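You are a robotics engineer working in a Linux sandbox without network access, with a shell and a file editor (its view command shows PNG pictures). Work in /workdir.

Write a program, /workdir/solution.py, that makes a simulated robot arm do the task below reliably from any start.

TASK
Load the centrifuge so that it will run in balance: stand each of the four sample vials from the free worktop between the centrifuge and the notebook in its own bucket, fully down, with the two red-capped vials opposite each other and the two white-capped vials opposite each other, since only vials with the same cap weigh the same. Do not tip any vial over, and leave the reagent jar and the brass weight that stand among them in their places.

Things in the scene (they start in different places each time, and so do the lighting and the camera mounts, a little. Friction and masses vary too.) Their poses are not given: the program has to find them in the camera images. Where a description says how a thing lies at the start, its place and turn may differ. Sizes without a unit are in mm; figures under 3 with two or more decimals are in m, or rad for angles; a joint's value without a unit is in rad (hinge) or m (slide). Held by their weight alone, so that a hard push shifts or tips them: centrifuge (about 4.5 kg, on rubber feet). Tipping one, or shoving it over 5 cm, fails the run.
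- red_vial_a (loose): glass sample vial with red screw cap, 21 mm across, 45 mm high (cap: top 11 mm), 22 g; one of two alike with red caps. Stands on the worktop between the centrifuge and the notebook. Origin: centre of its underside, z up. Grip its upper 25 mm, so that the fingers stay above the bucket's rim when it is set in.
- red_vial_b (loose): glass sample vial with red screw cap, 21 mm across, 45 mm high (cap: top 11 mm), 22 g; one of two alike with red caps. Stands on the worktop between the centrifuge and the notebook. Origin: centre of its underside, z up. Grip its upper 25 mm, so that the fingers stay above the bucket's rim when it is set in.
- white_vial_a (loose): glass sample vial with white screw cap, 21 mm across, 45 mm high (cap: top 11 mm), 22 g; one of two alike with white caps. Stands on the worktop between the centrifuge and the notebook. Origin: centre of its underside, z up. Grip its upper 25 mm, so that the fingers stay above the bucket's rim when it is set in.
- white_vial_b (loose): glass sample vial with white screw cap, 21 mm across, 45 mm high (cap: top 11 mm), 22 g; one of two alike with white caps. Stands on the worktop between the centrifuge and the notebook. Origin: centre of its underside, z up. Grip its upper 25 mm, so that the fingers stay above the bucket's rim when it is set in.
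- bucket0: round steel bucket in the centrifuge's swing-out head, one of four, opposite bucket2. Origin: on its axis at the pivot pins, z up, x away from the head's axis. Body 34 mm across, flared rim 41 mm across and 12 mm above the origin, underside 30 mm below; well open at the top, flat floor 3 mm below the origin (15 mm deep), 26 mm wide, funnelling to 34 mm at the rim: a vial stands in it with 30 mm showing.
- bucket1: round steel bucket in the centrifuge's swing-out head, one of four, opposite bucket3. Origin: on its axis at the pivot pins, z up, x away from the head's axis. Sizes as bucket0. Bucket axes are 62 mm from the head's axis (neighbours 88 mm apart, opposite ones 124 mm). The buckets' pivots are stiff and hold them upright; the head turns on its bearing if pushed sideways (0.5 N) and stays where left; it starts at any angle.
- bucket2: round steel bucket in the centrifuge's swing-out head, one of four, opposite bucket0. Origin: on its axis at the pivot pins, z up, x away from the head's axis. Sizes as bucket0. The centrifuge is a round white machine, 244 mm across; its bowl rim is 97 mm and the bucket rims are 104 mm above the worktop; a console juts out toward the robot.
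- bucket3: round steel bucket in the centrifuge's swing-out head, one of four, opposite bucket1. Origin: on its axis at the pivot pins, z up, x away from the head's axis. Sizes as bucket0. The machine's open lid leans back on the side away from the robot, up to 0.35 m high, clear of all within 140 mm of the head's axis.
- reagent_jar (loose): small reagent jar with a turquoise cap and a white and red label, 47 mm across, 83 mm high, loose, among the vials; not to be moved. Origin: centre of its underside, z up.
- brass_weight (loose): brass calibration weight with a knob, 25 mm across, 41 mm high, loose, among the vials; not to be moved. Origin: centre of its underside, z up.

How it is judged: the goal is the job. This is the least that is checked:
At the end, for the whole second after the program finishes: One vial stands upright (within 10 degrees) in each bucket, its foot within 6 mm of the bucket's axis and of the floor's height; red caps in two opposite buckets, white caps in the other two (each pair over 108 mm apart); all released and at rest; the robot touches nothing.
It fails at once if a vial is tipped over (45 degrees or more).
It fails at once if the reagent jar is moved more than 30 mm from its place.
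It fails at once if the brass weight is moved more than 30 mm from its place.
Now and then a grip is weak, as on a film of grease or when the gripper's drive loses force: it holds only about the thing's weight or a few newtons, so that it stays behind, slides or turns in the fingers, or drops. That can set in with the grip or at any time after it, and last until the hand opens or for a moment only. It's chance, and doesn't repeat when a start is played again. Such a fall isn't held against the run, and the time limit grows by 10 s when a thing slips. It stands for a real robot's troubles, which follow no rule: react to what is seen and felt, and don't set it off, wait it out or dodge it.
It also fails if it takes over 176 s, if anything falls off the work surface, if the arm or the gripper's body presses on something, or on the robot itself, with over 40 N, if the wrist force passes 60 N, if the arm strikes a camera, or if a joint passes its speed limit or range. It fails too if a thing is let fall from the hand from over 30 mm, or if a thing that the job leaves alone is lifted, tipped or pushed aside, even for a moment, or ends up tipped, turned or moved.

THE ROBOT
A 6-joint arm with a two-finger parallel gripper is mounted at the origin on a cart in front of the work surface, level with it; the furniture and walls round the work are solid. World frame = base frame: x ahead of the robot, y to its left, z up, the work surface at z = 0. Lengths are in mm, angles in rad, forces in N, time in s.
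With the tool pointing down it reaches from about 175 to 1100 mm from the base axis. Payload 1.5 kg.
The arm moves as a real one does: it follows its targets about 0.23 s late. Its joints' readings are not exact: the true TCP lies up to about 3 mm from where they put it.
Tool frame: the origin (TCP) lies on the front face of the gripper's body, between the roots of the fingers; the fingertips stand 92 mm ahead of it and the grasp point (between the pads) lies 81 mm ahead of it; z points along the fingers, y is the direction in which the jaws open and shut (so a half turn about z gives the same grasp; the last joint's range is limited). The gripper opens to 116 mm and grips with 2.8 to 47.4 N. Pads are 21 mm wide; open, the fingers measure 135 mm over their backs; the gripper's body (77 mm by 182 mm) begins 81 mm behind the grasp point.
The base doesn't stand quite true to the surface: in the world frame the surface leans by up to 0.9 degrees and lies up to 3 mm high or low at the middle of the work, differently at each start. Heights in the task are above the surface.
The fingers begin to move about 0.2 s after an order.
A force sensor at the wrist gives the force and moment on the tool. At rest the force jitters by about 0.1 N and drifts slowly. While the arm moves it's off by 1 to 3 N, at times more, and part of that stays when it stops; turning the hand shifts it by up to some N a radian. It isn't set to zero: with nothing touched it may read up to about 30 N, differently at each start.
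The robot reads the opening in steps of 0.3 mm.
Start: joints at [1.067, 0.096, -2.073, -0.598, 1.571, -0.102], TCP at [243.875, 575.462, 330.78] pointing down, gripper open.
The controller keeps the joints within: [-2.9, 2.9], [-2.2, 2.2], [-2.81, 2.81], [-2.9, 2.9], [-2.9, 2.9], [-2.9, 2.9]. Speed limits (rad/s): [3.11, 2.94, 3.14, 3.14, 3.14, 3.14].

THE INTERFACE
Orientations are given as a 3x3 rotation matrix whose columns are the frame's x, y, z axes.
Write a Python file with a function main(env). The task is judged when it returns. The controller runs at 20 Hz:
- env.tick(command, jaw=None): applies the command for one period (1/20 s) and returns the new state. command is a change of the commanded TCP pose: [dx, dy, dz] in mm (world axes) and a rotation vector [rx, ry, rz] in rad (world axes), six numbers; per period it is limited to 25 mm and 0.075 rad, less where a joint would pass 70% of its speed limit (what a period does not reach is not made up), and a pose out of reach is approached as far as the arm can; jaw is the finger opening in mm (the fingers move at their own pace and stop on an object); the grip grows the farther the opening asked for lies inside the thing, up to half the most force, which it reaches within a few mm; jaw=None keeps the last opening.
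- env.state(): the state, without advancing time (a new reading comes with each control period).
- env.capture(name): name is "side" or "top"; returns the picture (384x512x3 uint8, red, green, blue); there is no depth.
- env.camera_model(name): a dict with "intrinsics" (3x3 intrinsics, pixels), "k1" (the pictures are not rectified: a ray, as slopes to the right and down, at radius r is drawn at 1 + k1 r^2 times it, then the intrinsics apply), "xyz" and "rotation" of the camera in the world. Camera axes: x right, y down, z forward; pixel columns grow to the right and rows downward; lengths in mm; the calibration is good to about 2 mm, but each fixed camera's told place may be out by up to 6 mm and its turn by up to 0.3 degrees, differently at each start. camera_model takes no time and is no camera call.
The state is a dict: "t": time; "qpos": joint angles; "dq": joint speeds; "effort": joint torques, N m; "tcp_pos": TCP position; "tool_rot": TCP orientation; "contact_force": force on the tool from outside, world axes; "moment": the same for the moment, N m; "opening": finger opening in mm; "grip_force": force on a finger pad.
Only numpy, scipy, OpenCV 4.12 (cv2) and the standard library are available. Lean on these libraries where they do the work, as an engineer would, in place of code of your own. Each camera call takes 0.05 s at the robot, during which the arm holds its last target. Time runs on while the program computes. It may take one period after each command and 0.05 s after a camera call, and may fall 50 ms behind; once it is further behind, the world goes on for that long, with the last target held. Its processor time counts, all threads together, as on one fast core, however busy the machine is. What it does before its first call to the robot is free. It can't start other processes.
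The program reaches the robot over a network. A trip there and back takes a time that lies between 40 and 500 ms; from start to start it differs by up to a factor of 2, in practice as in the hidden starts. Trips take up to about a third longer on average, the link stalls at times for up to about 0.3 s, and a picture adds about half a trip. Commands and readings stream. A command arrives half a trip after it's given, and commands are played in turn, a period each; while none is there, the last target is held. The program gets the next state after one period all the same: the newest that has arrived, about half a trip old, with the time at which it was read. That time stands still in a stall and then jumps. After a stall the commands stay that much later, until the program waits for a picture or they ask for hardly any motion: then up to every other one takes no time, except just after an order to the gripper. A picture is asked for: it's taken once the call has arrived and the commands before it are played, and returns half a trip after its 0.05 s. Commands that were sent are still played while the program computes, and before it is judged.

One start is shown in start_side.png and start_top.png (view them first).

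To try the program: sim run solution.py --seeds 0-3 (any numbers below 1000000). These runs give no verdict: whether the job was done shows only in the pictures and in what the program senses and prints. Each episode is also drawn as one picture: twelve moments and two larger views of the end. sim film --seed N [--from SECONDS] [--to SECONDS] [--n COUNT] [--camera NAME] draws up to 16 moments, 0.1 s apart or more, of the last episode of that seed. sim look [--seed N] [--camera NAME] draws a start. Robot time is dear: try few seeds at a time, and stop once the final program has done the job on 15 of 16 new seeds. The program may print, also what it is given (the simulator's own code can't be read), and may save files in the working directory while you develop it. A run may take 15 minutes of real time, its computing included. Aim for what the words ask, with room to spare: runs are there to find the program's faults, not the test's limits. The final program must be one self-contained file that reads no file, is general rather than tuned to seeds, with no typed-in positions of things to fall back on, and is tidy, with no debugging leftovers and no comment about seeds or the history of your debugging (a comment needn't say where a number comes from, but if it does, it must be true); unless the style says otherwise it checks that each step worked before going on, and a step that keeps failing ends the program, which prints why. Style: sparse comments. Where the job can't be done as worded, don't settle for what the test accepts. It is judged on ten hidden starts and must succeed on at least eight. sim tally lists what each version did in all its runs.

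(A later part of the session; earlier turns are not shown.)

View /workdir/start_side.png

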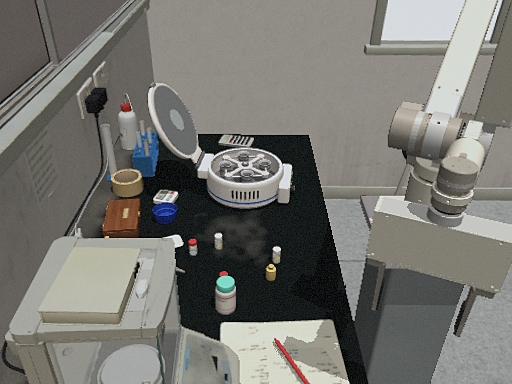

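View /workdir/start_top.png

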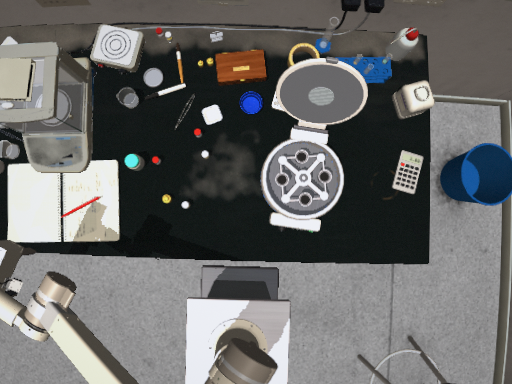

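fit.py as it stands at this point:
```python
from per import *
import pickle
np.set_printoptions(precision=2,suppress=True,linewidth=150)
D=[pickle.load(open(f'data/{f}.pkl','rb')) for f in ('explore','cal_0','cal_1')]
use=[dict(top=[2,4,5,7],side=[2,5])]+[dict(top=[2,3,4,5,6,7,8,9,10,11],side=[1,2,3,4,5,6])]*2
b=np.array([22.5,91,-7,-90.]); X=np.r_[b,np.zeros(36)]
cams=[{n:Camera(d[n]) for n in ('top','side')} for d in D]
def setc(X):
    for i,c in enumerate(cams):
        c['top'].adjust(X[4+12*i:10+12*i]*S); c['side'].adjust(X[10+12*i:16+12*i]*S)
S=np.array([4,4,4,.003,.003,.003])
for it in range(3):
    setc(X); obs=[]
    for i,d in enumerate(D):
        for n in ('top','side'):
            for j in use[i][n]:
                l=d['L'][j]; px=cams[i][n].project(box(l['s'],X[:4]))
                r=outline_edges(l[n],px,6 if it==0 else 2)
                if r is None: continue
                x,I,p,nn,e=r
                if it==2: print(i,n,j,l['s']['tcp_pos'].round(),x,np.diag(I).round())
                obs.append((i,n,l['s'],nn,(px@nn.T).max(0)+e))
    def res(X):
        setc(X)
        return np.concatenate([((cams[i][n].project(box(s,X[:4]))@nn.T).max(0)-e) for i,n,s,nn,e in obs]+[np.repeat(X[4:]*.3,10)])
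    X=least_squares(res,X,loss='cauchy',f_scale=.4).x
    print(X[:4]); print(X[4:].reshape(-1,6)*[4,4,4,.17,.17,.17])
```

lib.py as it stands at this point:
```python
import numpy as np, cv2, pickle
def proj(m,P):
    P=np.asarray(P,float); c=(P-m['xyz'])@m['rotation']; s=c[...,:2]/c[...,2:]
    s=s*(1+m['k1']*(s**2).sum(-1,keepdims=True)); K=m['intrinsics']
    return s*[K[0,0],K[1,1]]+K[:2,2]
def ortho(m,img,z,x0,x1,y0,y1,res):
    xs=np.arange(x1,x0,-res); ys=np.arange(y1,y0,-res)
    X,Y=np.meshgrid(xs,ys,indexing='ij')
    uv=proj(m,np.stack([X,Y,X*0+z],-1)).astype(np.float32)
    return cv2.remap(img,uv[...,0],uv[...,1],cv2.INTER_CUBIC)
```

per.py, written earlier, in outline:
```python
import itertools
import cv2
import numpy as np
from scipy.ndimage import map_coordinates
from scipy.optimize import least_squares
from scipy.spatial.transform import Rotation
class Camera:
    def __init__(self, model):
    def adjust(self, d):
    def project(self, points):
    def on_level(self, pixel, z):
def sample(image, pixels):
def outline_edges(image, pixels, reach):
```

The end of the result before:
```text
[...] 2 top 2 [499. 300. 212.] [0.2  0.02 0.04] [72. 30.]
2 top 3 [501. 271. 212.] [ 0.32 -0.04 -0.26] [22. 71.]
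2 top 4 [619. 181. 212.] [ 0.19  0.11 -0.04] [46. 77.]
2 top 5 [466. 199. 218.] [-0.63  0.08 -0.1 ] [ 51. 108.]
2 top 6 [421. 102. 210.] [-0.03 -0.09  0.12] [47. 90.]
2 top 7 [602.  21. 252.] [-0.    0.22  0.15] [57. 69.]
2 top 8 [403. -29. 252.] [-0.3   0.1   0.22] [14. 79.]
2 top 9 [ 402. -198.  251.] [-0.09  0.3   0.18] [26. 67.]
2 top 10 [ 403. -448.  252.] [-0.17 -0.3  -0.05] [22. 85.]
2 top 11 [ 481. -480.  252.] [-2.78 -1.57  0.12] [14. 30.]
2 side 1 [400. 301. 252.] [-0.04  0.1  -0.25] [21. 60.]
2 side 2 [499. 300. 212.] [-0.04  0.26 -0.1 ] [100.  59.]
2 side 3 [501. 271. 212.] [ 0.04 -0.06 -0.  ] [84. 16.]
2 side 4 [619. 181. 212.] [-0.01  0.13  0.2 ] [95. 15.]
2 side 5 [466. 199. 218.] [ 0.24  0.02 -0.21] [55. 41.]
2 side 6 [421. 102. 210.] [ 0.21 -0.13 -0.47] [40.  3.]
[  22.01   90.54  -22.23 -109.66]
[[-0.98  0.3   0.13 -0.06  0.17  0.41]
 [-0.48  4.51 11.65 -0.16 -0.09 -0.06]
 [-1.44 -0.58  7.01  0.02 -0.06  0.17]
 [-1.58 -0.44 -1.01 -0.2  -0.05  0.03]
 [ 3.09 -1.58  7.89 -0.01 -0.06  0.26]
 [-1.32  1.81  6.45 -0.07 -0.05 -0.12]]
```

```bash
cd /workdir; cat >> fit.py <<'E'
setc(X)
def crop(i,n,j,Z=4,h=55):
    l=D[i]['L'][j]; s=l['s']; c=cams[i][n]
    x0,y0=c.project(s['tcp_pos']).astype(int)-h
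    im=cv2.resize(cv2.copyMakeBorder(l[n],100,100,100,100,0)[y0+100:y0+100+2*h,x0+100:x0+100+2*h],None,fx=Z,fy=Z,interpolation=cv2.INTER_CUBIC).copy()
    o=s['opening']/2
    P=np.vstack([box(s,X[:4]),s['tcp_pos']+np.array(list(itertools.product([-10.5,10.5],[-o,o],[92])))@s['tool_rot'].T])
    for u in (c.project(P)-[x0,y0]+.5)*Z: cv2.circle(im,tuple(u.astype(int)),2,(255,0,0),-1)
    return im
cv2.imwrite('a.png',np.vstack([np.hstack([crop(*a) for a in r]) for r in [[(1,'top',j) for j in (2,3,4,5)],[(1,'top',j) for j in (6,7,9,10)],[(1,'side',j) for j in (1,2,3,5)],[(0,'top',5),(0,'side',5),(2,'top',5),(2,'side',5)]]])[...,::-1])
E
python3 fit.py >/dev/null
```

View /workdir/a.png

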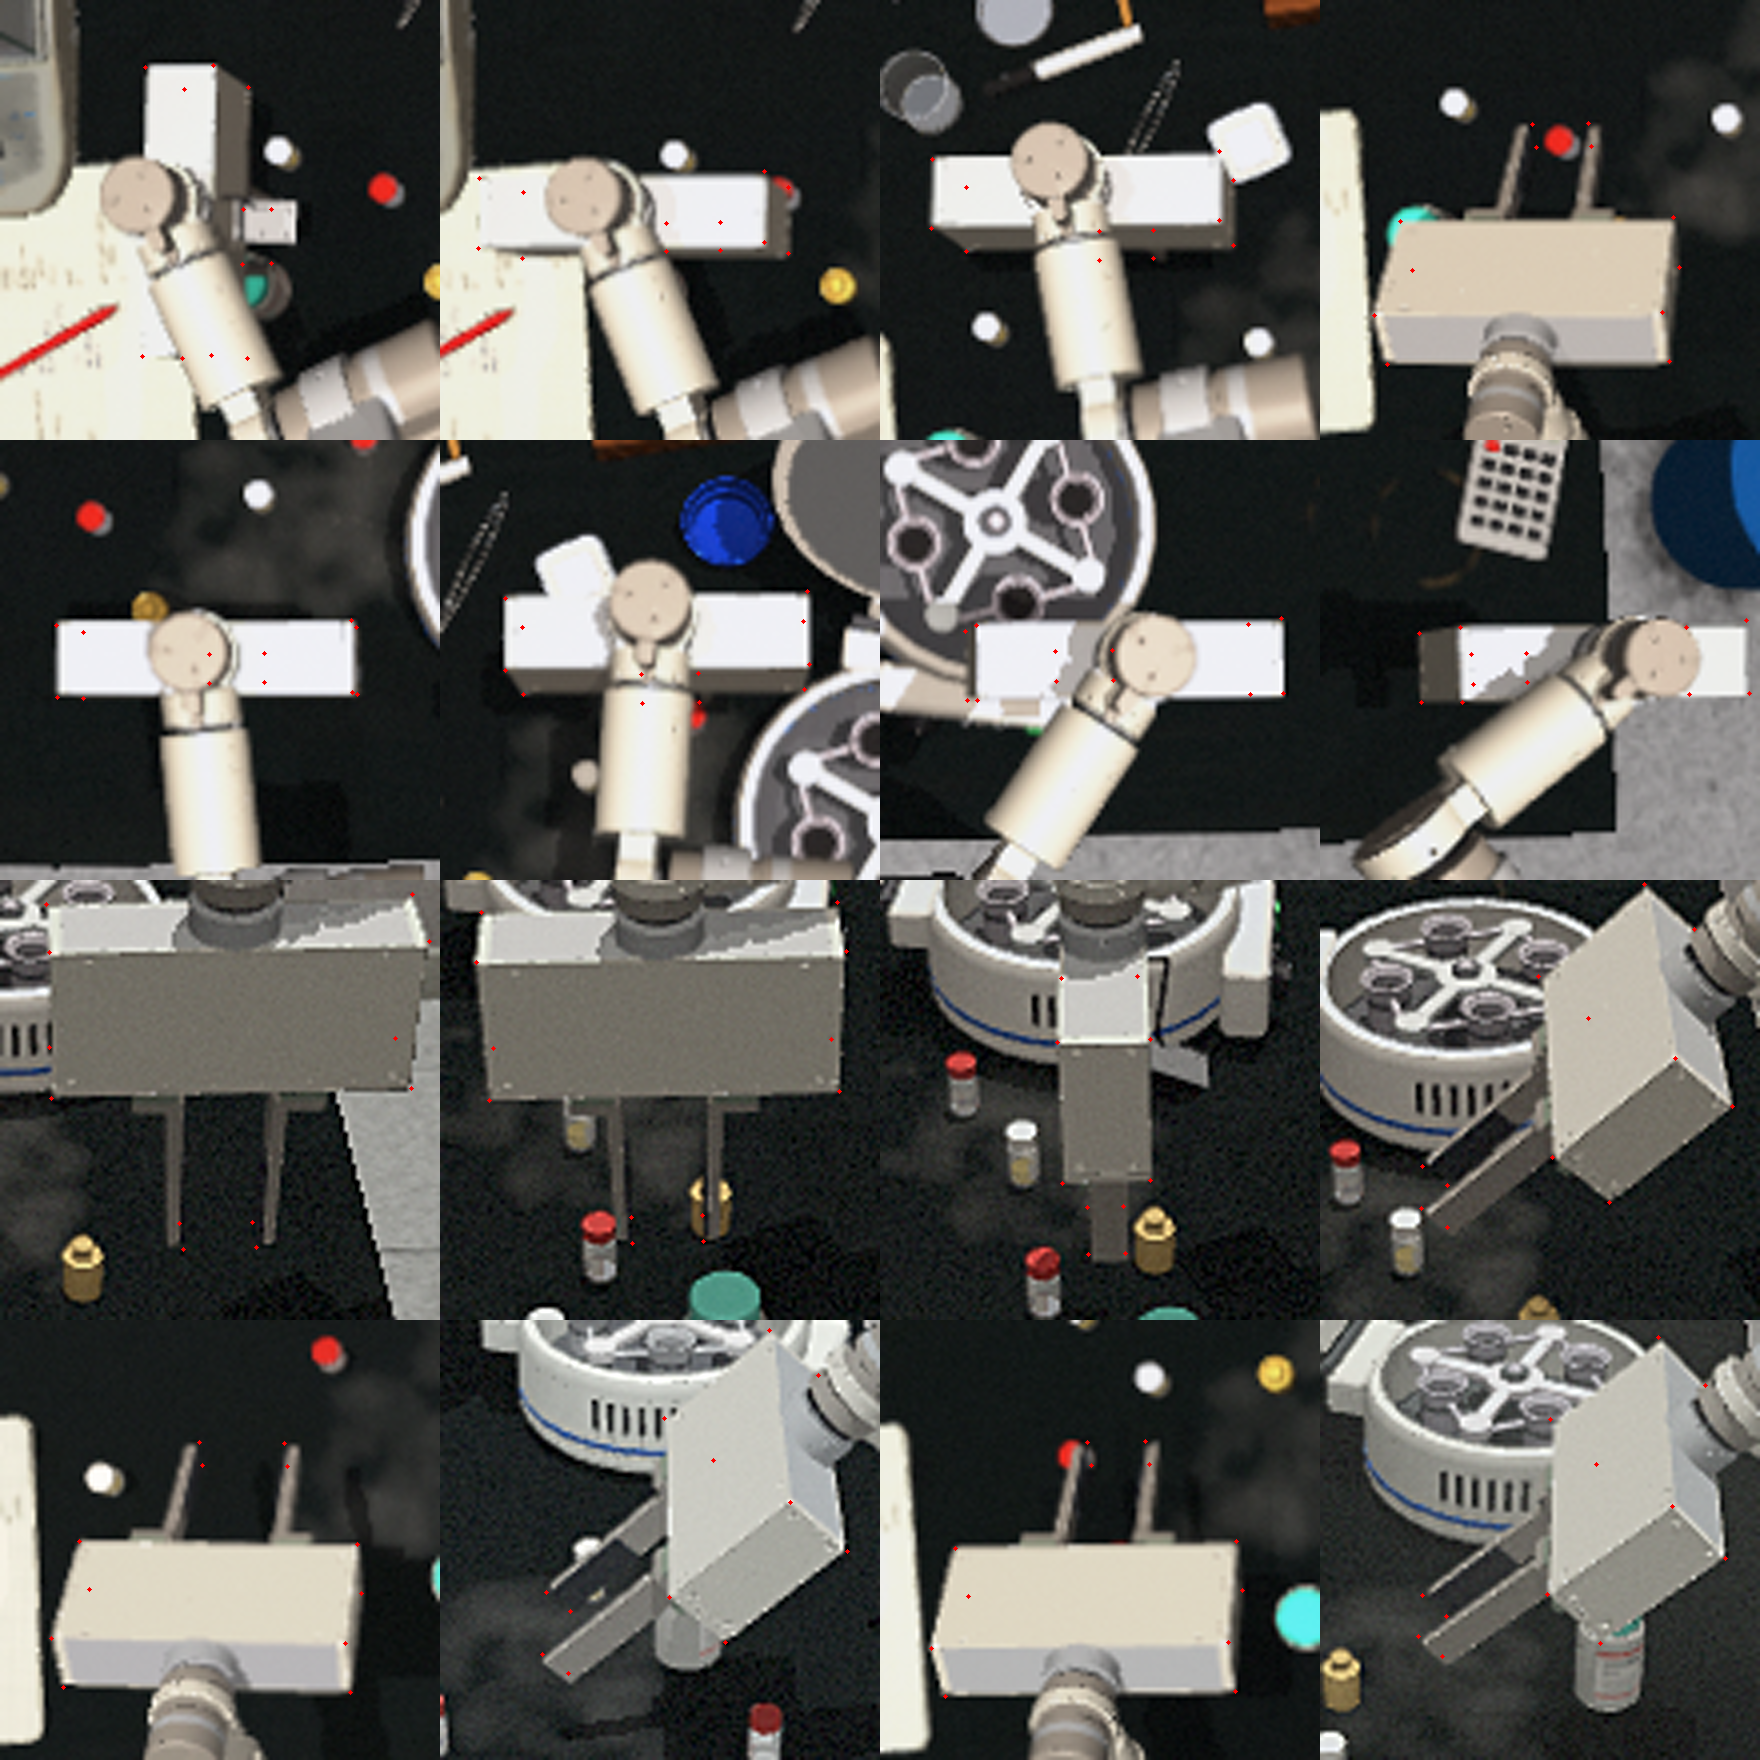

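```bash
cd /workdir; cat > rot.py <<'E'
from lib import *
T=[]
for i in range(8):
    d=pickle.load(open(f'data/start_{i}.pkl','rb'))
    o=ortho(d['top_m'],d['top'][0],97,250,800,-550,100,3).min(2).astype(np.float32)
    r=np.hypot(*np.mgrid[-46:47,-46:47])*3
    k=(abs(r-116)<4.5)/np.sum(abs(r-116)<4.5)-(abs(r-131)<5)/np.sum(abs(r-131)<5)*.5-(abs(r-102)<5)/np.sum(abs(r-102)<5)*.5
    f=cv2.filter2D(o,-1,k); a,b=np.unravel_index(f.argmax(),f.shape); x,y=800-3*a,100-3*b
    print(x,y,f.max())
    T.append(ortho(d['top_m'],d['top'][0],100,x-135,x+135,y-135,y+135,.6))
cv2.imwrite('a.png',np.vstack([np.hstack(T[i:i+4]) for i in range(0,8,4)])[...,::-1])
E
python3 rot.py
```

View /workdir/a.png

```text
464 -278 108.20295
548 -230 108.597176
449 -236 113.01394
449 -194 107.5124
482 -191 100.4363
509 -143 95.58004
554 -173 96.72126
569 -311 99.51979
```

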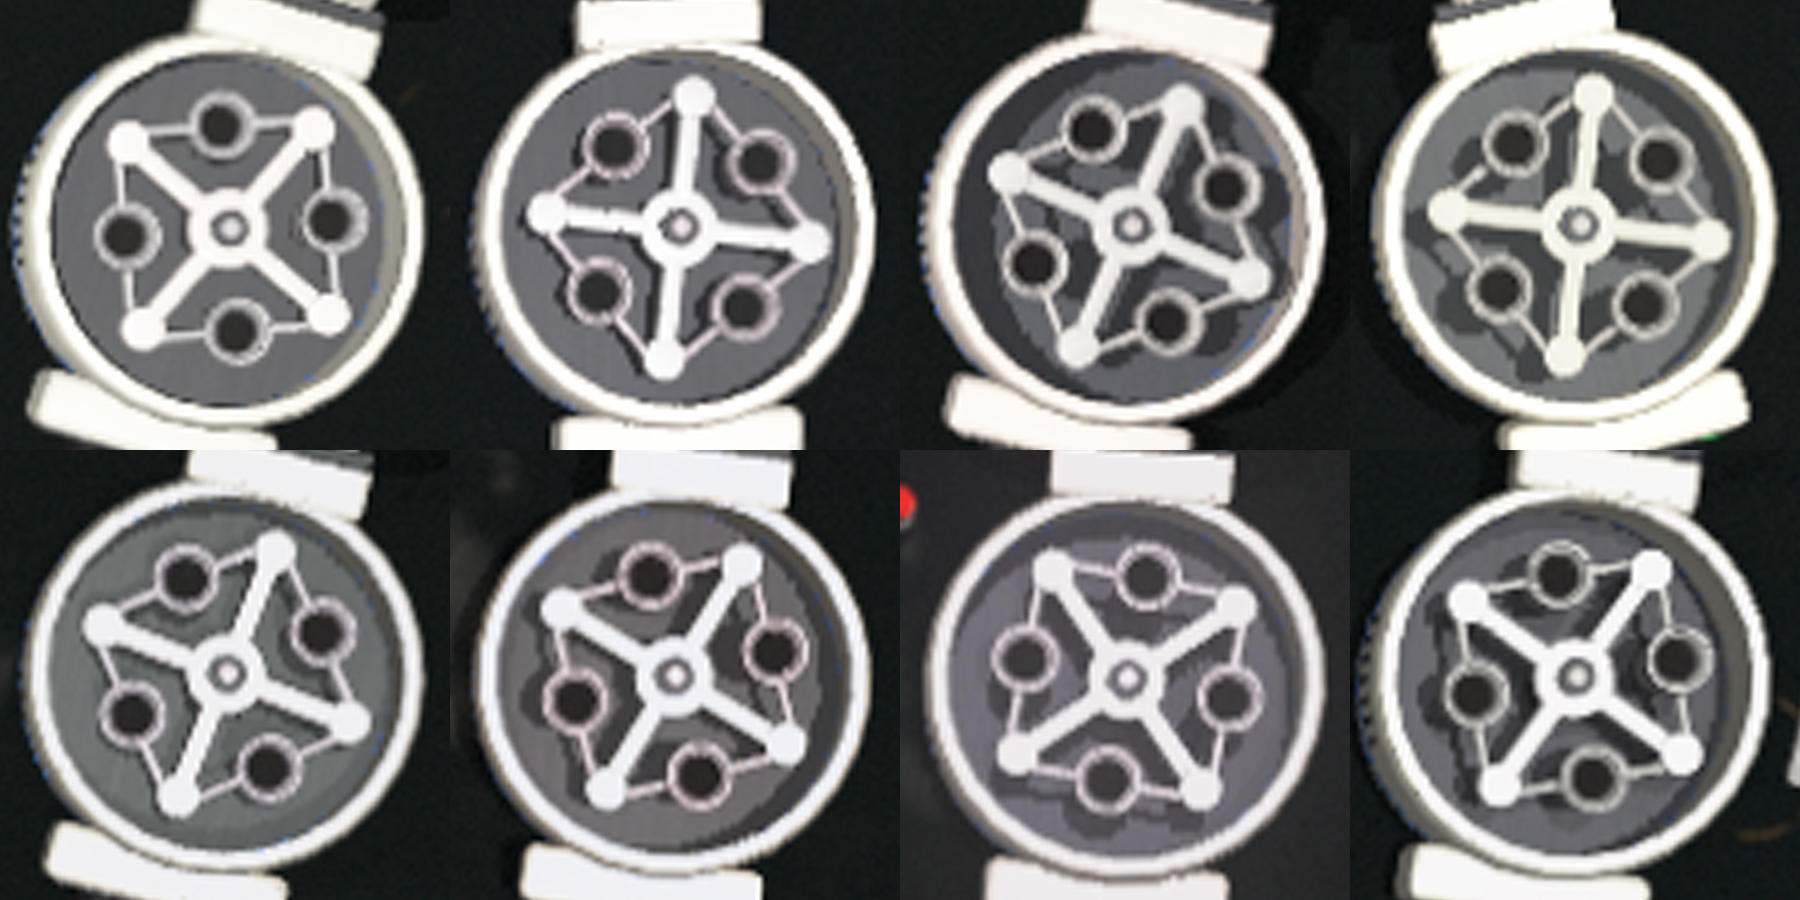

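```bash
cd /workdir; cat > rot2.py <<'E'
from per import *
import pickle
from scipy.optimize import minimize
from scipy.ndimage import map_coordinates
np.set_printoptions(precision=2,suppress=True,linewidth=150)
C=[(464,-278),(548,-230),(449,-236),(449,-194),(482,-191),(509,-143),(554,-173),(569,-311)]
a=np.linspace(0,2*np.pi,24,endpoint=False); U=np.c_[np.cos(a),np.sin(a)]
def four(P,c,th,z):
    Q=(P[:,0]+1j*P[:,1])[None]*np.exp(1j*(th+np.arange(4)*np.pi/2))[:,None]
    return np.stack([Q.real+c[0],Q.imag+c[1],Q.real*0+z],-1)
out=[]
for i in range(8):
    d=pickle.load(open(f'data/start_{i}.pkl','rb')); cam=Camera(d['top_m']); g=cv2.resize(d['top'][0].min(2).astype(np.float32),None,fx=4,fy=4,interpolation=cv2.INTER_CUBIC)
    S=lambda P: sample(g,cam.project(P)*4+1.5)
    def knob(x): return -(np.maximum(S(four(U*(x[4]-2)+[x[3],0],x,x[2]/81+np.pi/4,97)),140).mean()-np.maximum(S(four(U*(x[4]+2)+[x[3],0],x,x[2]/81+np.pi/4,97)),140).mean())
    th=min(np.arange(0,127,2.),key=lambda t:knob([*C[i],t,81,11]))
    k=minimize(knob,[*C[i],th,81,11],method='Powell').x
    def rim(x): return -(S(four(U*x[3]+[62,0],x,x[2]/81,104)).mean()-.5*S(four(U*(x[3]+5)+[62,0],x,x[2]/81,104)).mean())
    r=minimize(rim,[*k[:3],19],method='Nelder-Mead',options=dict(initial_simplex=np.r_[k[:3],19]+np.vstack([np.zeros(4),np.eye(4)]))).x
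    print(k,r,r[:3]-k[:3],(k[:2]-cam.xyz[:2])/1300)
    # lid direction
    aa=np.radians(np.arange(-50,51,1.)); 
    b=S(np.c_[k[0]+134*np.cos(aa),k[1]+134*np.sin(aa),aa*0+97])>150
    b2=S(np.c_[k[0]-134*np.cos(aa),k[1]-134*np.sin(aa),aa*0+90])>150
    ld=aa[b].mean(); print(' lid',np.degrees(ld),np.degrees(aa[b2].mean()),b.sum(),b2.sum())
    u=np.array([np.cos(ld),np.sin(ld),0]);v=np.array([-u[1],u[0],0]);lean=np.radians(22)
    w=u*np.sin(lean)+[0,0,np.cos(lean)]
    P=np.r_[k[:2],115]+u*155+w*122+122*(U[:,:1]*w+U[:,1:]*v)
    ims=[]
    for n in ('top','side'):
        c=Camera(d[n+'_m']); im=cv2.resize(d[n][0],None,fx=2,fy=2)
        for p in c.project(P): cv2.circle(im,tuple((p*2+1).astype(int)),2,(255,0,0),-1)
        x,y=(c.project(P).mean(0)*2).astype(int); ims.append(cv2.getRectSubPix(im,(330,330),(float(x),float(y))))
    out.append(np.vstack(ims))
cv2.imwrite('a.png',np.hstack(out[:6])[...,::-1])
from lib import ortho
o=ortho(d['top_m'],d['top'][0],0,250,950,-100,750,1.)
for y in range(700,-100,-100): cv2.putText(o,str(y),(750-y,690),0,.4,(0,255,0)); cv2.line(o,(750-y,0),(750-y,700),(0,120,0))
for x in range(900,250,-100): cv2.putText(o,str(x),(800,950-x),0,.4,(0,255,0)); cv2.line(o,(0,950-x),(850,950-x),(0,120,0))
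cv2.imwrite('b.png',o[...,::-1])
E
python3 rot2.py
```

View /workdir/a.png

View /workdir/b.png

```text
[ 462.16 -280.42    6.34   79.06   12.29] [ 462.11 -280.6     6.21   17.91] [-0.05 -0.18 -0.13] [ 0.04 -0.21]
 lid -16.0 -18.5 49 64
[ 547.02 -232.81   54.48   79.13   11.82] [ 546.78 -232.77   54.54   17.95] [-0.23  0.05  0.06] [ 0.12 -0.16]
 lid 3.0 1.5000000000000002 49 64
[ 448.52 -239.13   30.44   78.67   11.84] [ 448.6  -239.     30.21   17.95] [ 0.08  0.14 -0.23] [ 0.04 -0.16]
 lid -13.5 -15.5 48 64
[ 449.22 -196.72   54.56   78.67   11.76] [ 449.43 -197.     54.69   17.95] [ 0.2  -0.28  0.13] [ 0.02 -0.15]
 lid 15.5 14.0 48 65
[ 483.07 -192.32   33.27   78.86   11.96] [ 483.01 -192.2    33.33   17.92] [-0.06  0.12  0.06] [ 0.04 -0.14]
 lid -14.500000000000002 -16.0 48 63
[ 508.55 -142.77   19.61   78.62   11.71] [ 508.33 -142.85   19.63   17.87] [-0.21 -0.08  0.02] [ 0.09 -0.09]
 lid -7.000000000000001 -8.000000000000002 47 63
[ 551.69 -174.33  111.64   78.79   11.95] [ 551.99 -174.25  111.7    18.03] [0.3  0.09 0.07] [ 0.11 -0.11]
 lid -4.0 -5.0 47 63
[ 567.95 -311.82   13.7    78.89   11.83] [ 567.88 -311.91   13.61   18.11] [-0.07 -0.08 -0.09] [ 0.13 -0.23]
 lid -9.499999999999998 -11.0 48 61
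```

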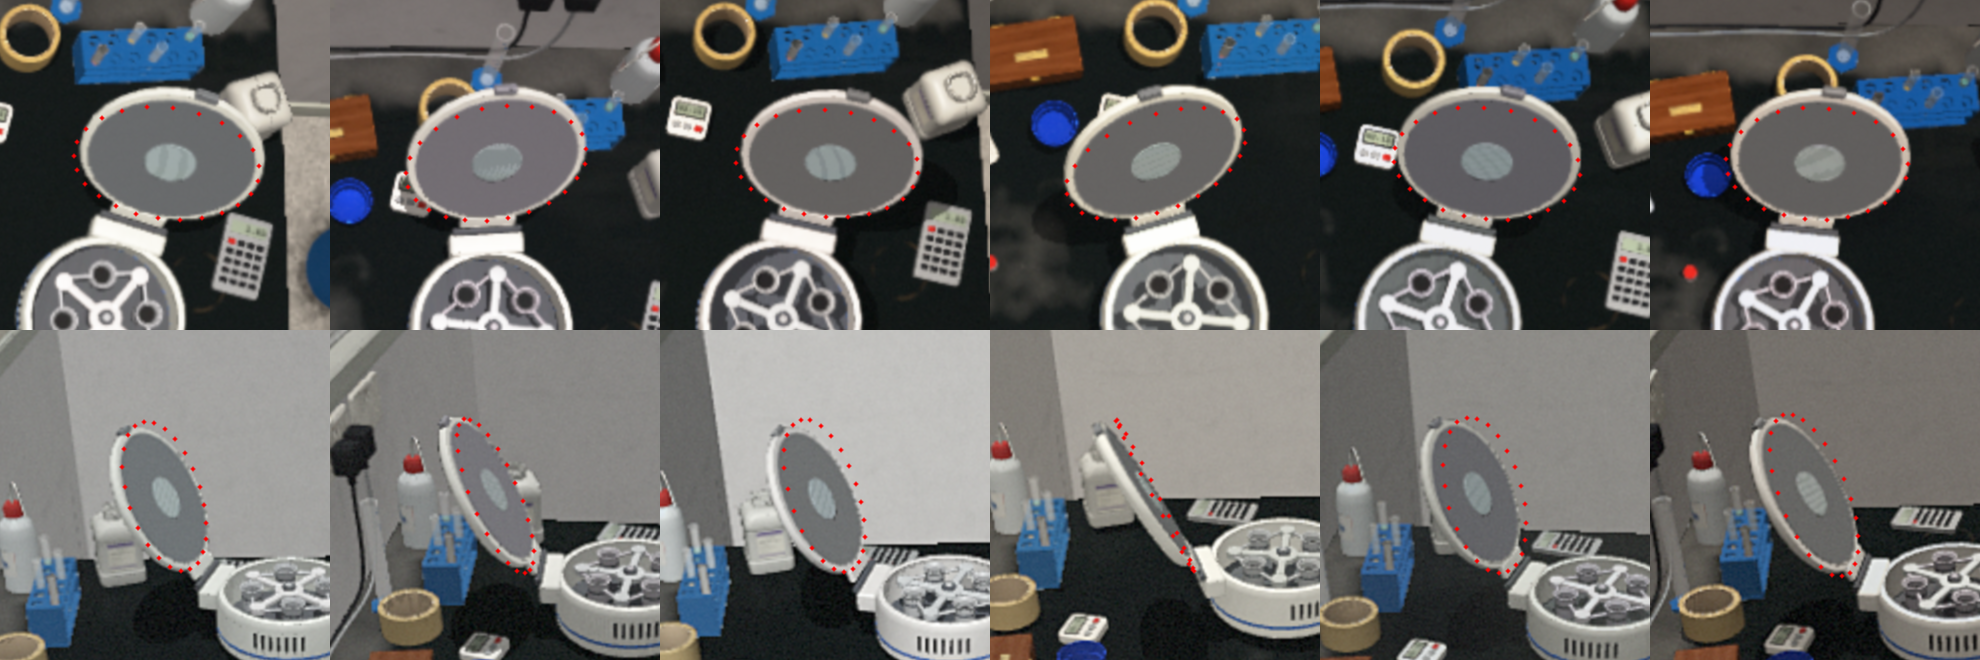

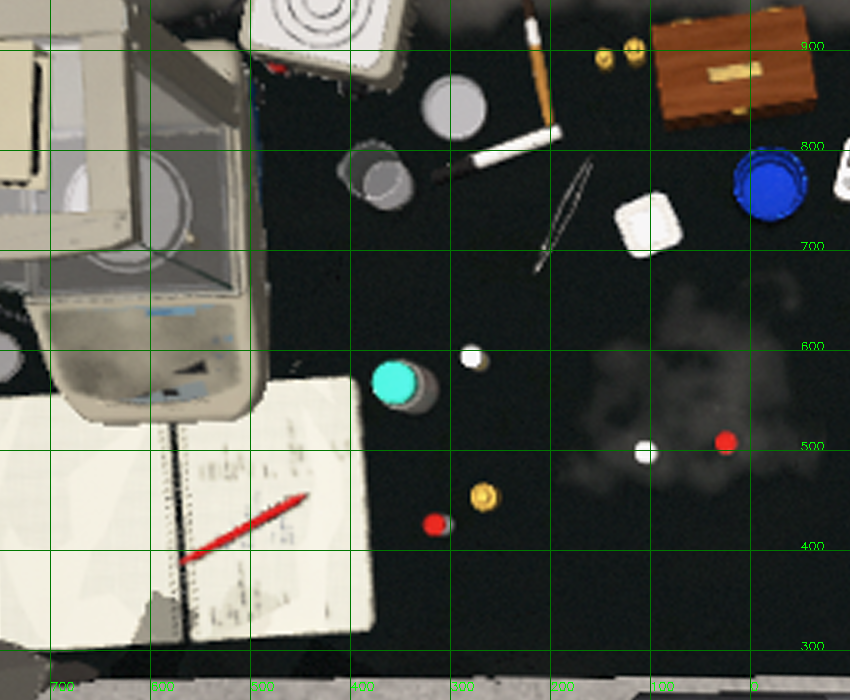

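```bash
cd /workdir; cat > solution.py <<'E'
"""Load a swing-out centrifuge with two red-capped and two white-capped vials, in balance."""
import itertools
from dataclasses import dataclass

import cv2
import numpy as np
from scipy.ndimage import map_coordinates
from scipy.optimize import least_squares, minimize
from scipy.spatial.transform import Rotation

# Lengths are in mm, heights above the worktop.
VIAL_R, VIAL_H = 10.5, 45.0
BUCKET_ORBIT, BUCKET_FLOOR, BUCKET_RIM = 62.0, 89.0, 104.0
BOWL_R, BOWL_H = 122.0, 97.0
KNOB_ORBIT, KNOB_R = 78.8, 11.9
WORKTOP = (300.0, 760.0, -500.0, 420.0)

GRASP_AHEAD = 81.0
BODY = np.array(list(itertools.product((-22.0, 22.0), (-90.5, 90.5), (-22.0, -109.5))))
GRIP_H = 34.0
TRAVEL_H = 200.0
JAW_OPEN, JAW_SHUT = 42.0, 15.0
LOOKOUT = np.array([320.0, 250.0, TRAVEL_H])
UP = np.array([0.0, 0.0, 1.0])
PERIOD = 0.05


class Failure(Exception):
    pass


def heading(angle):
    return np.array([np.cos(angle), np.sin(angle), 0.0])


def circle(radius, n=24):
    return radius * np.array([heading(a) for a in np.linspace(0, 2 * np.pi, n, endpoint=False)])


def cylinder(radius, *heights, n=24):
    return np.vstack([circle(radius, n) + h * UP for h in heights])


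def pointing_down(yaw):
    return np.column_stack([heading(yaw), heading(yaw - np.pi / 2), -UP])


def sample(image, pixels):
    return map_coordinates(image, [pixels[..., 1], pixels[..., 0]], order=1, mode="nearest")


class Camera:
    def __init__(self, model):
        self.K = np.asarray(model["intrinsics"], float)
        self.k1 = model["k1"]
        self.told = np.asarray(model["xyz"], float), np.asarray(model["rotation"], float)
        self.adjust(np.zeros(6))

    def adjust(self, change):
        self.xyz = self.told[0] + change[:3]
        self.rot = Rotation.from_rotvec(change[3:]).as_matrix() @ self.told[1]

    def project(self, points):
        c = (points - self.xyz) @ self.rot
        s = c[..., :2] / c[..., 2:]
        s = s * (1 + self.k1 * (s ** 2).sum(-1, keepdims=True))
        return s * np.diag(self.K)[:2] + self.K[:2, 2]


def find_outline(image, pixels, reach):
    """Edges of a light convex thing on a dark ground, sought near the hull of `pixels`.

    Returns the edges' outward normals and their offsets along them.
    """
    grey = image.max(2).astype(np.float32)
    hull = cv2.convexHull(pixels.astype(np.float32))[:, 0].astype(float)
    sides = np.roll(hull, -1, 0) - hull
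    ends = np.cumsum(np.linalg.norm(sides, axis=1))
    at = np.arange(0.3, ends[-1], max(0.7, ends[-1] / 160))
    k = np.searchsorted(ends, at)
    along = sides[k] / np.linalg.norm(sides[k], axis=1, keepdims=True)
    points = hull[k] + sides[k] - along * (ends[k] - at)[:, None]
    normals = along[:, ::-1] * [1, -1]

    shifts = np.array(list(itertools.product(range(-reach, reach + 1), repeat=2)))
    moved, dim = points + shifts[:, None], np.minimum(grey, 130)
    step = sample(dim, moved - normals) - sample(dim, moved + normals)
    points = points + shifts[np.maximum(step, 0).sum(1).argmax()]

    t = np.linspace(-2, 2, 17)
    profile = sample(grey, points[:, None] + t[:, None] * normals[:, None])
    inside, outside = profile[:, :3].mean(1), profile[:, -2:].mean(1)
    good = (outside < 85) & (inside > outside + 45)
    fall = np.maximum(-np.diff(profile[good]), 0) ** 2
    edge = fall @ (t[1:] + t[:-1]) / 2 / fall.sum(1)
    return normals[good], (points * normals).sum(1)[good] + edge


def outline_error(pixels, outline):
    normals, offsets = outline
    return (pixels @ normals.T).max(0) - offsets


def colour_masks(rgb):
    r, g, b = np.moveaxis(rgb.astype(float), -1, 0)
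    low, high = rgb.min(-1), rgb.max(-1)
    return {
        "red": (r > 75) & (r > 2 * g) & (r > 2 * b),
        "white": (low > 140) & (low > 0.72 * high),
        "jar": (g > 90) & (g > 1.4 * r) & (b > 1.25 * r) & (g > 0.8 * b),
        "brass": (r > 100) & (g > 0.6 * r) & (b < 0.6 * g),
    }


@dataclass
class Vial:
    colour: str
    foot: np.ndarray


class Scene:
    """What the cameras tell of the worktop, in the robot's own coordinates."""

    VIAL = cylinder(VIAL_R, 0, VIAL_H)

    def __init__(self, env):
        self.cameras = {name: Camera(env.camera_model(name)) for name in ("top", "side")}
        self.top = self.cameras["top"]
        self.plane = np.zeros(3)
        self.hub = None

    def at(self, xy, height=0.0):
        x, y = xy[0], xy[1]
        z = self.plane[0] + self.plane[1] * (x - 520) + self.plane[2] * (y - 50) + height
        return np.stack([x, y, z], -1)

    def plan_view(self, image, height, step):
        x0, x1, y0, y1 = WORKTOP
        uv = self.top.project(self.at(np.mgrid[x0:x1:step, y0:y1:step], height)).astype(np.float32)
        return cv2.remap(image, uv, None, cv2.INTER_LINEAR)

    def blobs(self, image, height, kinds, areas):
        """Roundish patches of the given colours outside the centrifuge, the roundest first."""
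        step = 2.0
        masks = colour_masks(self.plan_view(image, height, step))
        found = []
        for kind in kinds:
            n, labels, stats, _ = cv2.connectedComponentsWithStats(masks[kind].astype(np.uint8))
            for i in range(1, n):
                area = stats[i, cv2.CC_STAT_AREA] * step ** 2
                if not areas[0] < area < areas[1]:
                    continue
                cells = np.argwhere(labels == i) * step + [WORKTOP[0], WORKTOP[2]]
                xy = cells.mean(0)
                roundness = area / (np.pi * np.linalg.norm(cells - xy, axis=1).max() ** 2)
                if roundness > 0.45 and np.linalg.norm(xy - self.hub[:2]) > BOWL_R + 8:
                    found.append((roundness, kind, self.at(xy)))
        return [f[1:] for f in sorted(found, key=lambda f: -f[0])]

    def find_centrifuge(self, image):
        step = 3.0
        r = np.hypot(*np.mgrid[-46:47, -46:47]) * step
        rings = [(abs(r - radius) < 5) / (abs(r - radius) < 5).sum() for radius in (116, 102, 131)]
        view = self.plan_view(image, BOWL_H, step).min(2).astype(np.float32)
        match = cv2.filter2D(view, -1, rings[0] - (rings[1] + rings[2]) / 2)
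        if match.max() < 40:
            raise Failure("the centrifuge is not in view")
        cell = np.array(np.unravel_index(match.argmax(), match.shape))
        self.hub = self.at(cell * step + [WORKTOP[0], WORKTOP[2]])
        self.find_head(image)
        angles = np.radians(np.arange(-55, 56))
        arc = self.hub + BOWL_H * UP + 134 * np.array([heading(a) for a in angles])
        hinge = sample(image.min(2), self.top.project(arc)) > 140
        if hinge.sum() < 20:
            raise Failure("the lid's hinge is not in view")
        self.lid_yaw = np.median(angles[hinge])

    def find_head(self, image):
        """Place and turn of the head, from the knobs at the ends of its four arms."""
        grey = cv2.resize(image.min(2).astype(np.float32), None, fx=3, fy=3, interpolation=cv2.INTER_CUBIC)
        grey = np.maximum(grey, 130)
        rings = np.array([circle(KNOB_R - 2), circle(KNOB_R + 2)])

        def cost(x):
            knobs = np.array([heading(x[2] / KNOB_ORBIT + (k + 0.5) * np.pi / 2) for k in range(4)])
            points = self.at(x, BOWL_H) + KNOB_ORBIT * knobs[:, None, None] + rings
            inside, outside = sample(grey, self.top.project(points) * 3 + 1).mean((0, 2))
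            return outside - inside

        x = min((np.r_[self.hub[:2], s] for s in np.arange(0, KNOB_ORBIT * np.pi / 2, 2)), key=cost)
        simplex = x + np.vstack([np.zeros(3), 2 * np.eye(3)])
        fit = minimize(cost, x, method="Nelder-Mead", options={"initial_simplex": simplex, "xatol": 0.05, "fatol": 0.05})
        if fit.fun > -15:
            raise Failure("the centrifuge's head is not in view")
        self.hub = self.at(fit.x)
        self.buckets = [self.at(self.hub + BUCKET_ORBIT * heading(fit.x[2] / KNOB_ORBIT + k * np.pi / 2), BUCKET_FLOOR)
                        for k in range(4)]

    def find_bystanders(self, image):
        self.bystanders = []
        for kind, radius, height, seen_at, areas in (("jar", 23.5, 83, 80, (700, 2600)), ("brass", 12.5, 41, 30, (200, 1000))):
            found = self.blobs(image, seen_at, [kind], areas)
            if not found:
                raise Failure(f"the {kind} is not in view")
            self.bystanders.append(found[0][1] + cylinder(radius, height))

    def find_vials(self, image):
        self.vials = []
        for colour, foot in self.blobs(image, VIAL_H, ("red", "white"), (200, 750)):
            for reach in (1, 0):
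                outline = find_outline(image, self.top.project(foot + self.VIAL), reach)
                if len(outline[1]) < 8:
                    break
                fit = least_squares(lambda xy: outline_error(self.top.project(self.at(xy) + self.VIAL), outline),
                                    foot[:2], loss="cauchy", f_scale=0.3)
                foot = self.at(fit.x)
            self.vials.append(Vial(colour, foot))

    def find_load(self, image):
        self.load = []
        for floor in self.buckets:
            disc = floor + VIAL_H * UP + np.vstack([circle(2, 6), circle(6, 12)])
            pixels = self.top.project(disc)
            masks = colour_masks(np.stack([sample(image[..., c], pixels) for c in range(3)], -1))
            self.load.append(next((c for c in ("red", "white") if masks[c].mean() > 0.6), None))

    def update(self, image):
        self.find_head(image)
        self.find_load(image)
        self.find_vials(image)

    def calibrate(self, start, shots):
        """Fit both cameras' poses and the worktop to pictures of the hand and of the vials."""
        spread = np.array(2 * [3.5, 3.5, 3.5, 0.003, 0.003, 0.003] + [2.0, 0.008, 0.008])
        feet = np.array([v.foot[:2] for v in self.vials])

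        def shapes(x):
            change = x[:15] * spread
            self.cameras["top"].adjust(change[:6])
            self.cameras["side"].adjust(change[6:12])
            self.plane = change[12:]
            views = [(name, image, body) for name, image, body in shots]
            for xy in feet + x[15:].reshape(-1, 2):
                views += [(name, image, self.at(xy) + self.VIAL) for name, image in start.items()]
            return [(image, self.cameras[name].project(points)) for name, image, points in views]

        def errors(x, outlines):
            misfit = [outline_error(pixels, o) for (_, pixels), o in zip(shapes(x), outlines)]
            return np.concatenate(misfit + [np.repeat(0.2 * x[:15], 16)])

        x = np.zeros(15 + feet.size)
        for hand_reach, vial_reach in ((7, None), (1, 3), (0, 0)):
            outlines = [find_outline(image, pixels, hand_reach if i < len(shots) else vial_reach)
                        for i, (image, pixels) in enumerate(shapes(x)) if i < len(shots) or vial_reach is not None]
            x = least_squares(errors, x, args=(outlines,), loss="cauchy", f_scale=0.5, max_nfev=12, ftol=1e-3).x
            if vial_reach is None:
                shapes(x)
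                self.find_vials(start["top"])
                x[15:] = np.ravel([min((v.foot[:2] - f for v in self.vials), key=np.linalg.norm) for f in feet])
        misfit = np.abs(errors(x, outlines)[:-240])
        print("calib", (x[:15] * spread).round(4), np.median(misfit), len(misfit), [len(o[1]) for o in outlines])
        if len(misfit) < 200 or np.median(misfit) > 0.7:
            raise Failure("the cameras could not be calibrated against the hand")

    def obstacles(self, but=None):
        """Points on the tops of all that the hand has to keep clear of."""
        out, across = heading(self.lid_yaw), heading(self.lid_yaw + np.pi / 2)
        slant = np.sin(0.47) * out + np.cos(0.47) * UP
        disc = np.vstack([circle(r, 60) for r in (BOWL_R, 90, 60, 30)])
        lid = self.hub + 158 * out + 115 * UP + (disc[:, :1] + BOWL_R) * slant + disc[:, 1:2] * across
        hinge = [self.hub + a * out + b * across + 112 * UP for a in (125, 145, 165) for b in range(-60, 61, 10)]
        console = [self.hub - a * out + b * across + 100 * UP for a in (100, 125, 150) for b in range(-80, 81, 10)]
        parts = [lid, lid + 20 * (np.cos(0.47) * out - np.sin(0.47) * UP), hinge, console,
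                 self.hub + cylinder(BOWL_R + 2, BOWL_H, n=90), *self.bystanders]
        parts += [b + cylinder(VIAL_R, VIAL_H) for b, colour in zip(self.buckets, self.load) if colour]
        parts += [v.foot + cylinder(VIAL_R, VIAL_H) for v in self.vials if v is not but]
        return np.vstack(parts)


def clearance(points, grasp, rot):
    """Least distance of the points from the open hand and from the room it sweeps on its way in."""
    local = (points - grasp) @ rot
    half = JAW_OPEN / 2 + 10
    boxes = np.array([[(-11, -half, -400), (11, half, 11)],
                      [(-23, -92, -400), (23, 92, -90)],
                      [(-60, -22, -400), (0, 22, -75)],
                      [(-36, -36, -400), (36, 36, -185)]])
    gap = np.maximum(np.maximum(boxes[:, :1] - local, local - boxes[:, 1:]), 0)
    return np.linalg.norm(gap, axis=2).min()


class Arm:
    """Moves the grasp point; `pos` and `rot` are the commanded pose of the TCP."""

    def __init__(self, env):
        self.env = env
        self.state = env.state()
        self.pos, self.rot = np.array(self.state["tcp_pos"]), np.array(self.state["tool_rot"])
        self.jaw = JAW_OPEN

    @property
    def grasp(self):
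        return self.pos + GRASP_AHEAD * self.rot[:, 2]

    @property
    def true_grasp(self):
        return self.state["tcp_pos"] + GRASP_AHEAD * self.state["tool_rot"][:, 2]

    def tick(self, grasp=None, rot=None):
        rot = self.rot if rot is None else rot
        pos = self.pos if grasp is None else grasp - GRASP_AHEAD * rot[:, 2]
        turn = Rotation.from_matrix(rot @ self.rot.T).as_rotvec()
        self.state = self.env.tick(np.r_[pos - self.pos, turn], self.jaw)
        self.pos, self.rot = pos, rot

    def wait(self, seconds):
        until = self.state["t"] + seconds
        while self.state["t"] < until:
            self.tick()

    def settle(self):
        self.wait(0.4)
        for _ in range(40):
            if np.abs(self.state["dq"]).max() < 0.012:
                break
            self.tick()

    def glide(self, grasp, rot=None, speed=320.0, accel=700.0):
        start, start_rot = self.grasp, self.rot
        turn = np.zeros(3) if rot is None else Rotation.from_matrix(rot @ start_rot.T).as_rotvec()
        length = max(np.linalg.norm(grasp - start), np.linalg.norm(turn) * speed / 1.1)
        seconds = max(np.pi / 2 * length / speed, np.pi * np.sqrt(length / 2 / accel), 2 * PERIOD)
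        n = int(np.ceil(seconds / PERIOD))
        for s in (1 - np.cos(np.pi * np.arange(1, n + 1) / n)) / 2:
            self.tick(start + s * (grasp - start), Rotation.from_rotvec(s * turn).as_matrix() @ start_rot)

    def trim(self):
        """Wait for the arm to stop, then make up for what it is short of the commanded pose."""
        grasp, rot = self.grasp, self.rot
        for _ in range(4):
            self.settle()
            off = np.linalg.norm(self.true_grasp - grasp)
            self.pos, self.rot = np.array(self.state["tcp_pos"]), np.array(self.state["tool_rot"])
            self.glide(grasp, rot)
            if off < 2.5:
                return self.wait(0.3)
        raise Failure("the arm does not reach its target")

    def set_jaw(self, opening):
        self.jaw = opening
        self.wait(0.55)
        for _ in range(10):
            before = self.state["opening"]
            self.wait(0.12)
            if abs(self.state["opening"] - before) < 0.4:
                break

    def holding(self):
        return 17 < self.state["opening"] < 25 and self.state["grip_force"] > 0.5

    def force(self, seconds=0.2):
        readings, until = [], self.state["t"] + seconds
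        while self.state["t"] < until:
            self.tick()
            readings.append(self.state["contact_force"])
        return np.mean(readings, 0)


class Loader:
    def __init__(self, env):
        self.env, self.arm, self.scene = env, Arm(env), Scene(env)

    def survey(self):
        arm, scene = self.arm, self.scene
        start = {name: self.env.capture(name) for name in scene.cameras}
        scene.find_centrifuge(start["top"])
        scene.find_vials(start["top"])
        shots = []
        arm.glide(np.array([380.0, 330.0, TRAVEL_H]), pointing_down(np.pi / 2))
        for x, y, z, yaw, names in ((490, 260, 135, np.pi / 2, ("top", "side")),
                                    (600, 170, 135, 0.5, ("top", "side")),
                                    (430, 130, 135, 0, ("top",)),
                                    (410, scene.hub[1] + 190, 160, -0.3, ("top",))):
            arm.glide(np.array([x, y, z], float), pointing_down(yaw))
            arm.settle()
            for name in names:
                image = self.env.capture(name)
                arm.tick()
                shots.append((name, image, arm.state["tcp_pos"] + BODY @ arm.state["tool_rot"].T))
        scene.calibrate(start, shots)
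        scene.find_centrifuge(start["top"])
        scene.find_bystanders(start["top"])
        scene.update(start["top"])

    def travel(self, xy, rot):
        """Cross over at travel height, bending toward the robot where the lid is in the way."""
        arm, obstacles = self.arm, self.scene.obstacles()
        if arm.grasp[2] < TRAVEL_H - 1:
            arm.glide(np.r_[arm.grasp[:2], TRAVEL_H])
        start, goal = arm.grasp, np.r_[xy[:2], TRAVEL_H]
        turn = Rotation.from_matrix(rot @ arm.rot.T).as_rotvec()
        rots = [Rotation.from_rotvec(s * turn).as_matrix() @ arm.rot for s in np.linspace(0, 1, 13)]
        for pull in (0, 50, 100, 150):
            via = (start + goal) / 2 - [pull, 0, 0]
            path = np.vstack([np.linspace(start, via, 7), np.linspace(via, goal, 7)[1:]])
            room = [clearance(obstacles, p, r) for p, r in zip(path, rots)]
            if min(room) >= min(25, room[0] - 1, room[-1] - 1):
                if pull:
                    arm.glide(via, rots[6])
                return arm.glide(goal, rot)
        raise Failure("there is no clear way past the lid")

    def best_grip(self, vial):
        obstacles, grasp = self.scene.obstacles(but=vial), vial.foot + GRIP_H * UP
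        yaws = np.radians(np.arange(-100, 101, 5))
        room = np.array([clearance(obstacles, grasp, pointing_down(yaw)) for yaw in yaws])
        best = np.argmax(np.minimum(room, 22) - 2 * abs(yaws - self.scene.lid_yaw))
        return room[best], pointing_down(yaws[best])

    def pick(self, vial):
        arm = self.arm
        room, rot = self.best_grip(vial)
        print("pick", vial, room, np.degrees(np.arctan2(rot[1, 0], rot[0, 0])), arm.state["t"])
        grasp = vial.foot + GRIP_H * UP
        self.travel(grasp, rot)
        arm.glide(grasp + 70 * UP)
        arm.glide(grasp + 32 * UP, speed=100)
        arm.trim()
        arm.glide(grasp, speed=60)
        arm.settle()
        print(" at", (arm.true_grasp - grasp).round(1))
        arm.set_jaw(JAW_SHUT)
        print(" grip", arm.state["opening"], arm.state["grip_force"])
        return arm.holding()

    def lower(self, floor):
        arm = self.arm
        seat = floor + GRIP_H * UP
        arm.glide(seat + 38 * UP)
        arm.trim()
        rest = arm.force()
        while arm.grasp[2] > seat[2] - 6:
            push = arm.state["contact_force"] - rest
            if push[2] > 3:
                break
            speed = 15 if arm.grasp[2] > seat[2] + 6 else 5
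            arm.tick(arm.grasp - speed * PERIOD * UP)
        print(" contact", (arm.true_grasp - seat).round(1), (arm.grasp - seat).round(1), push.round(1), arm.state["t"])
        arm.wait(0.5)
        print(" then", (arm.true_grasp - seat).round(1), (arm.force() - rest).round(1), arm.state["opening"], arm.state["grip_force"])

    def run(self):
        arm, scene = self.arm, self.scene
        self.survey()
        for _ in range(7):
            print("load", scene.load, [b.round(1) for b in scene.buckets], scene.vials)
            if not scene.vials:
                return
            vial = min(scene.vials, key=lambda v: np.linalg.norm(v.foot - scene.hub))
            free = [k for k in range(4) if scene.load[k] is None
                    and (scene.load[k - 2] == vial.colour or scene.load[k - 2] is None and vial.colour not in scene.load)]
            floor = scene.buckets[free[0]]
            if self.pick(vial):
                scene.vials.remove(vial)
                self.travel(floor, pointing_down(scene.lid_yaw))
                print(" carried", arm.state["opening"], arm.state["grip_force"])
                if arm.holding():
                    self.lower(floor)
            arm.set_jaw(JAW_OPEN)
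            arm.glide(arm.grasp + 30 * UP, speed=80)
            self.travel(LOOKOUT, pointing_down(0))
            arm.settle()
            scene.update(self.env.capture("top"))


def main(env):
    try:
        Loader(env).run()
    except Failure as why:
        print("Stopped:", why)
E
sed -i 's/^@dataclass/@dataclass(eq=False)/' solution.py
cat > wrap.txt <<'E'

import pickle, os, time
_main = main
class _Rec:
    def __init__(s, env): s.e=env; s.log=[]; s.pics=[]
    def state(s): return s.e.state()
    def camera_model(s,n): return s.e.camera_model(n)
    def tick(s,c,jaw=None):
        st=s.e.tick(c,jaw); s.log.append((np.array(c),jaw,st)); return st
    def capture(s,n):
        im=s.e.capture(n); s.pics.append((n,im,len(s.log))); return im
def main(env):
    np.set_printoptions(precision=2,suppress=True,linewidth=200)
    r=_Rec(env)
    try: _main(r)
    finally:
        end={n:env.capture(n) for n in ('top','side')}
        m={n:env.camera_model(n) for n in ('top','side')}
        name='runs/%d_%.2f.pkl'%(time.time()%1e6,m['top']['xyz'][0]); print(name)
        pickle.dump(dict(log=r.log,pics=r.pics,end=end,**m),open(name,'wb'))
E
mkdir -p runs; cat > go.sh <<'E'
cat ${2:-solution.py} wrap.txt > dev.py; sim run dev.py --seeds $1
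E
cat > t0.py <<'E'
from solution import *
import pickle,time
class E:
    def __init__(s,d): s.d=d
    def camera_model(s,n): return s.d[n+'_m']
for i in range(8):
    d=pickle.load(open(f'data/start_{i}.pkl','rb')); s=Scene(E(d)); im=d['top'][0]; t=time.time()
    s.find_centrifuge(im); s.find_bystanders(im); s.update(im)
    print(s.hub.round(1),round(s.lid_yaw,2),s.load,[(v.colour,v.foot[:2].round()) for v in s.vials],round(time.time()-t,2))
E
python3 t0.py
```

```text
[ 462.1 -280.4    0. ] -0.28 [None, None, None, None] [('white', array([527., 328.])), ('white', array([521., -15.])), ('red', array([624., 156.])), ('red', array([404., 172.]))] 0.19
[ 547.  -232.8    0. ] 0.05 [None, None, None, None] [('white', array([467., 206.])), ('white', array([520., 211.])), ('red', array([506.,   7.])), ('red', array([604., 276.]))] 0.16
[ 448.6 -239.1    0. ] -0.24 [None, None, None, None] [('white', array([586., 298.])), ('red', array([596., 241.])), ('red', array([489., 278.])), ('white', array([564., 102.]))] 0.15
[ 449.1 -196.8    0. ] 0.27 [None, None, None, None] [('red', array([585., 290.])), ('white', array([624., 173.])), ('red', array([540.,  90.])), ('white', array([521., 352.]))] 0.14
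[ 483.1 -192.4    0. ] -0.25 [None, None, None, None] [('white', array([593., 193.])), ('white', array([647., 248.])), ('red', array([536., 253.])), ('red', array([459., 219.]))] 0.14
[ 508.5 -142.7    0. ] -0.13 [None, None, None, None] [('white', array([555.,  91.])), ('red', array([599.,   9.])), ('white', array([572., 301.])), ('red', array([542., 222.]))] 0.13
[ 551.6 -174.3    0. ] -0.07 [None, None, None, None] [('white', array([436., 299.])), ('red', array([669., -37.])), ('red', array([583., 314.])), ('white', array([449.,  25.]))] 0.13
[ 567.9 -311.8    0. ] -0.17 [None, None, None, None] [('white', array([496., 102.])), ('red', array([505.,  24.])), ('red', array([425., 306.])), ('white', array([588., 270.]))] 0.13
```

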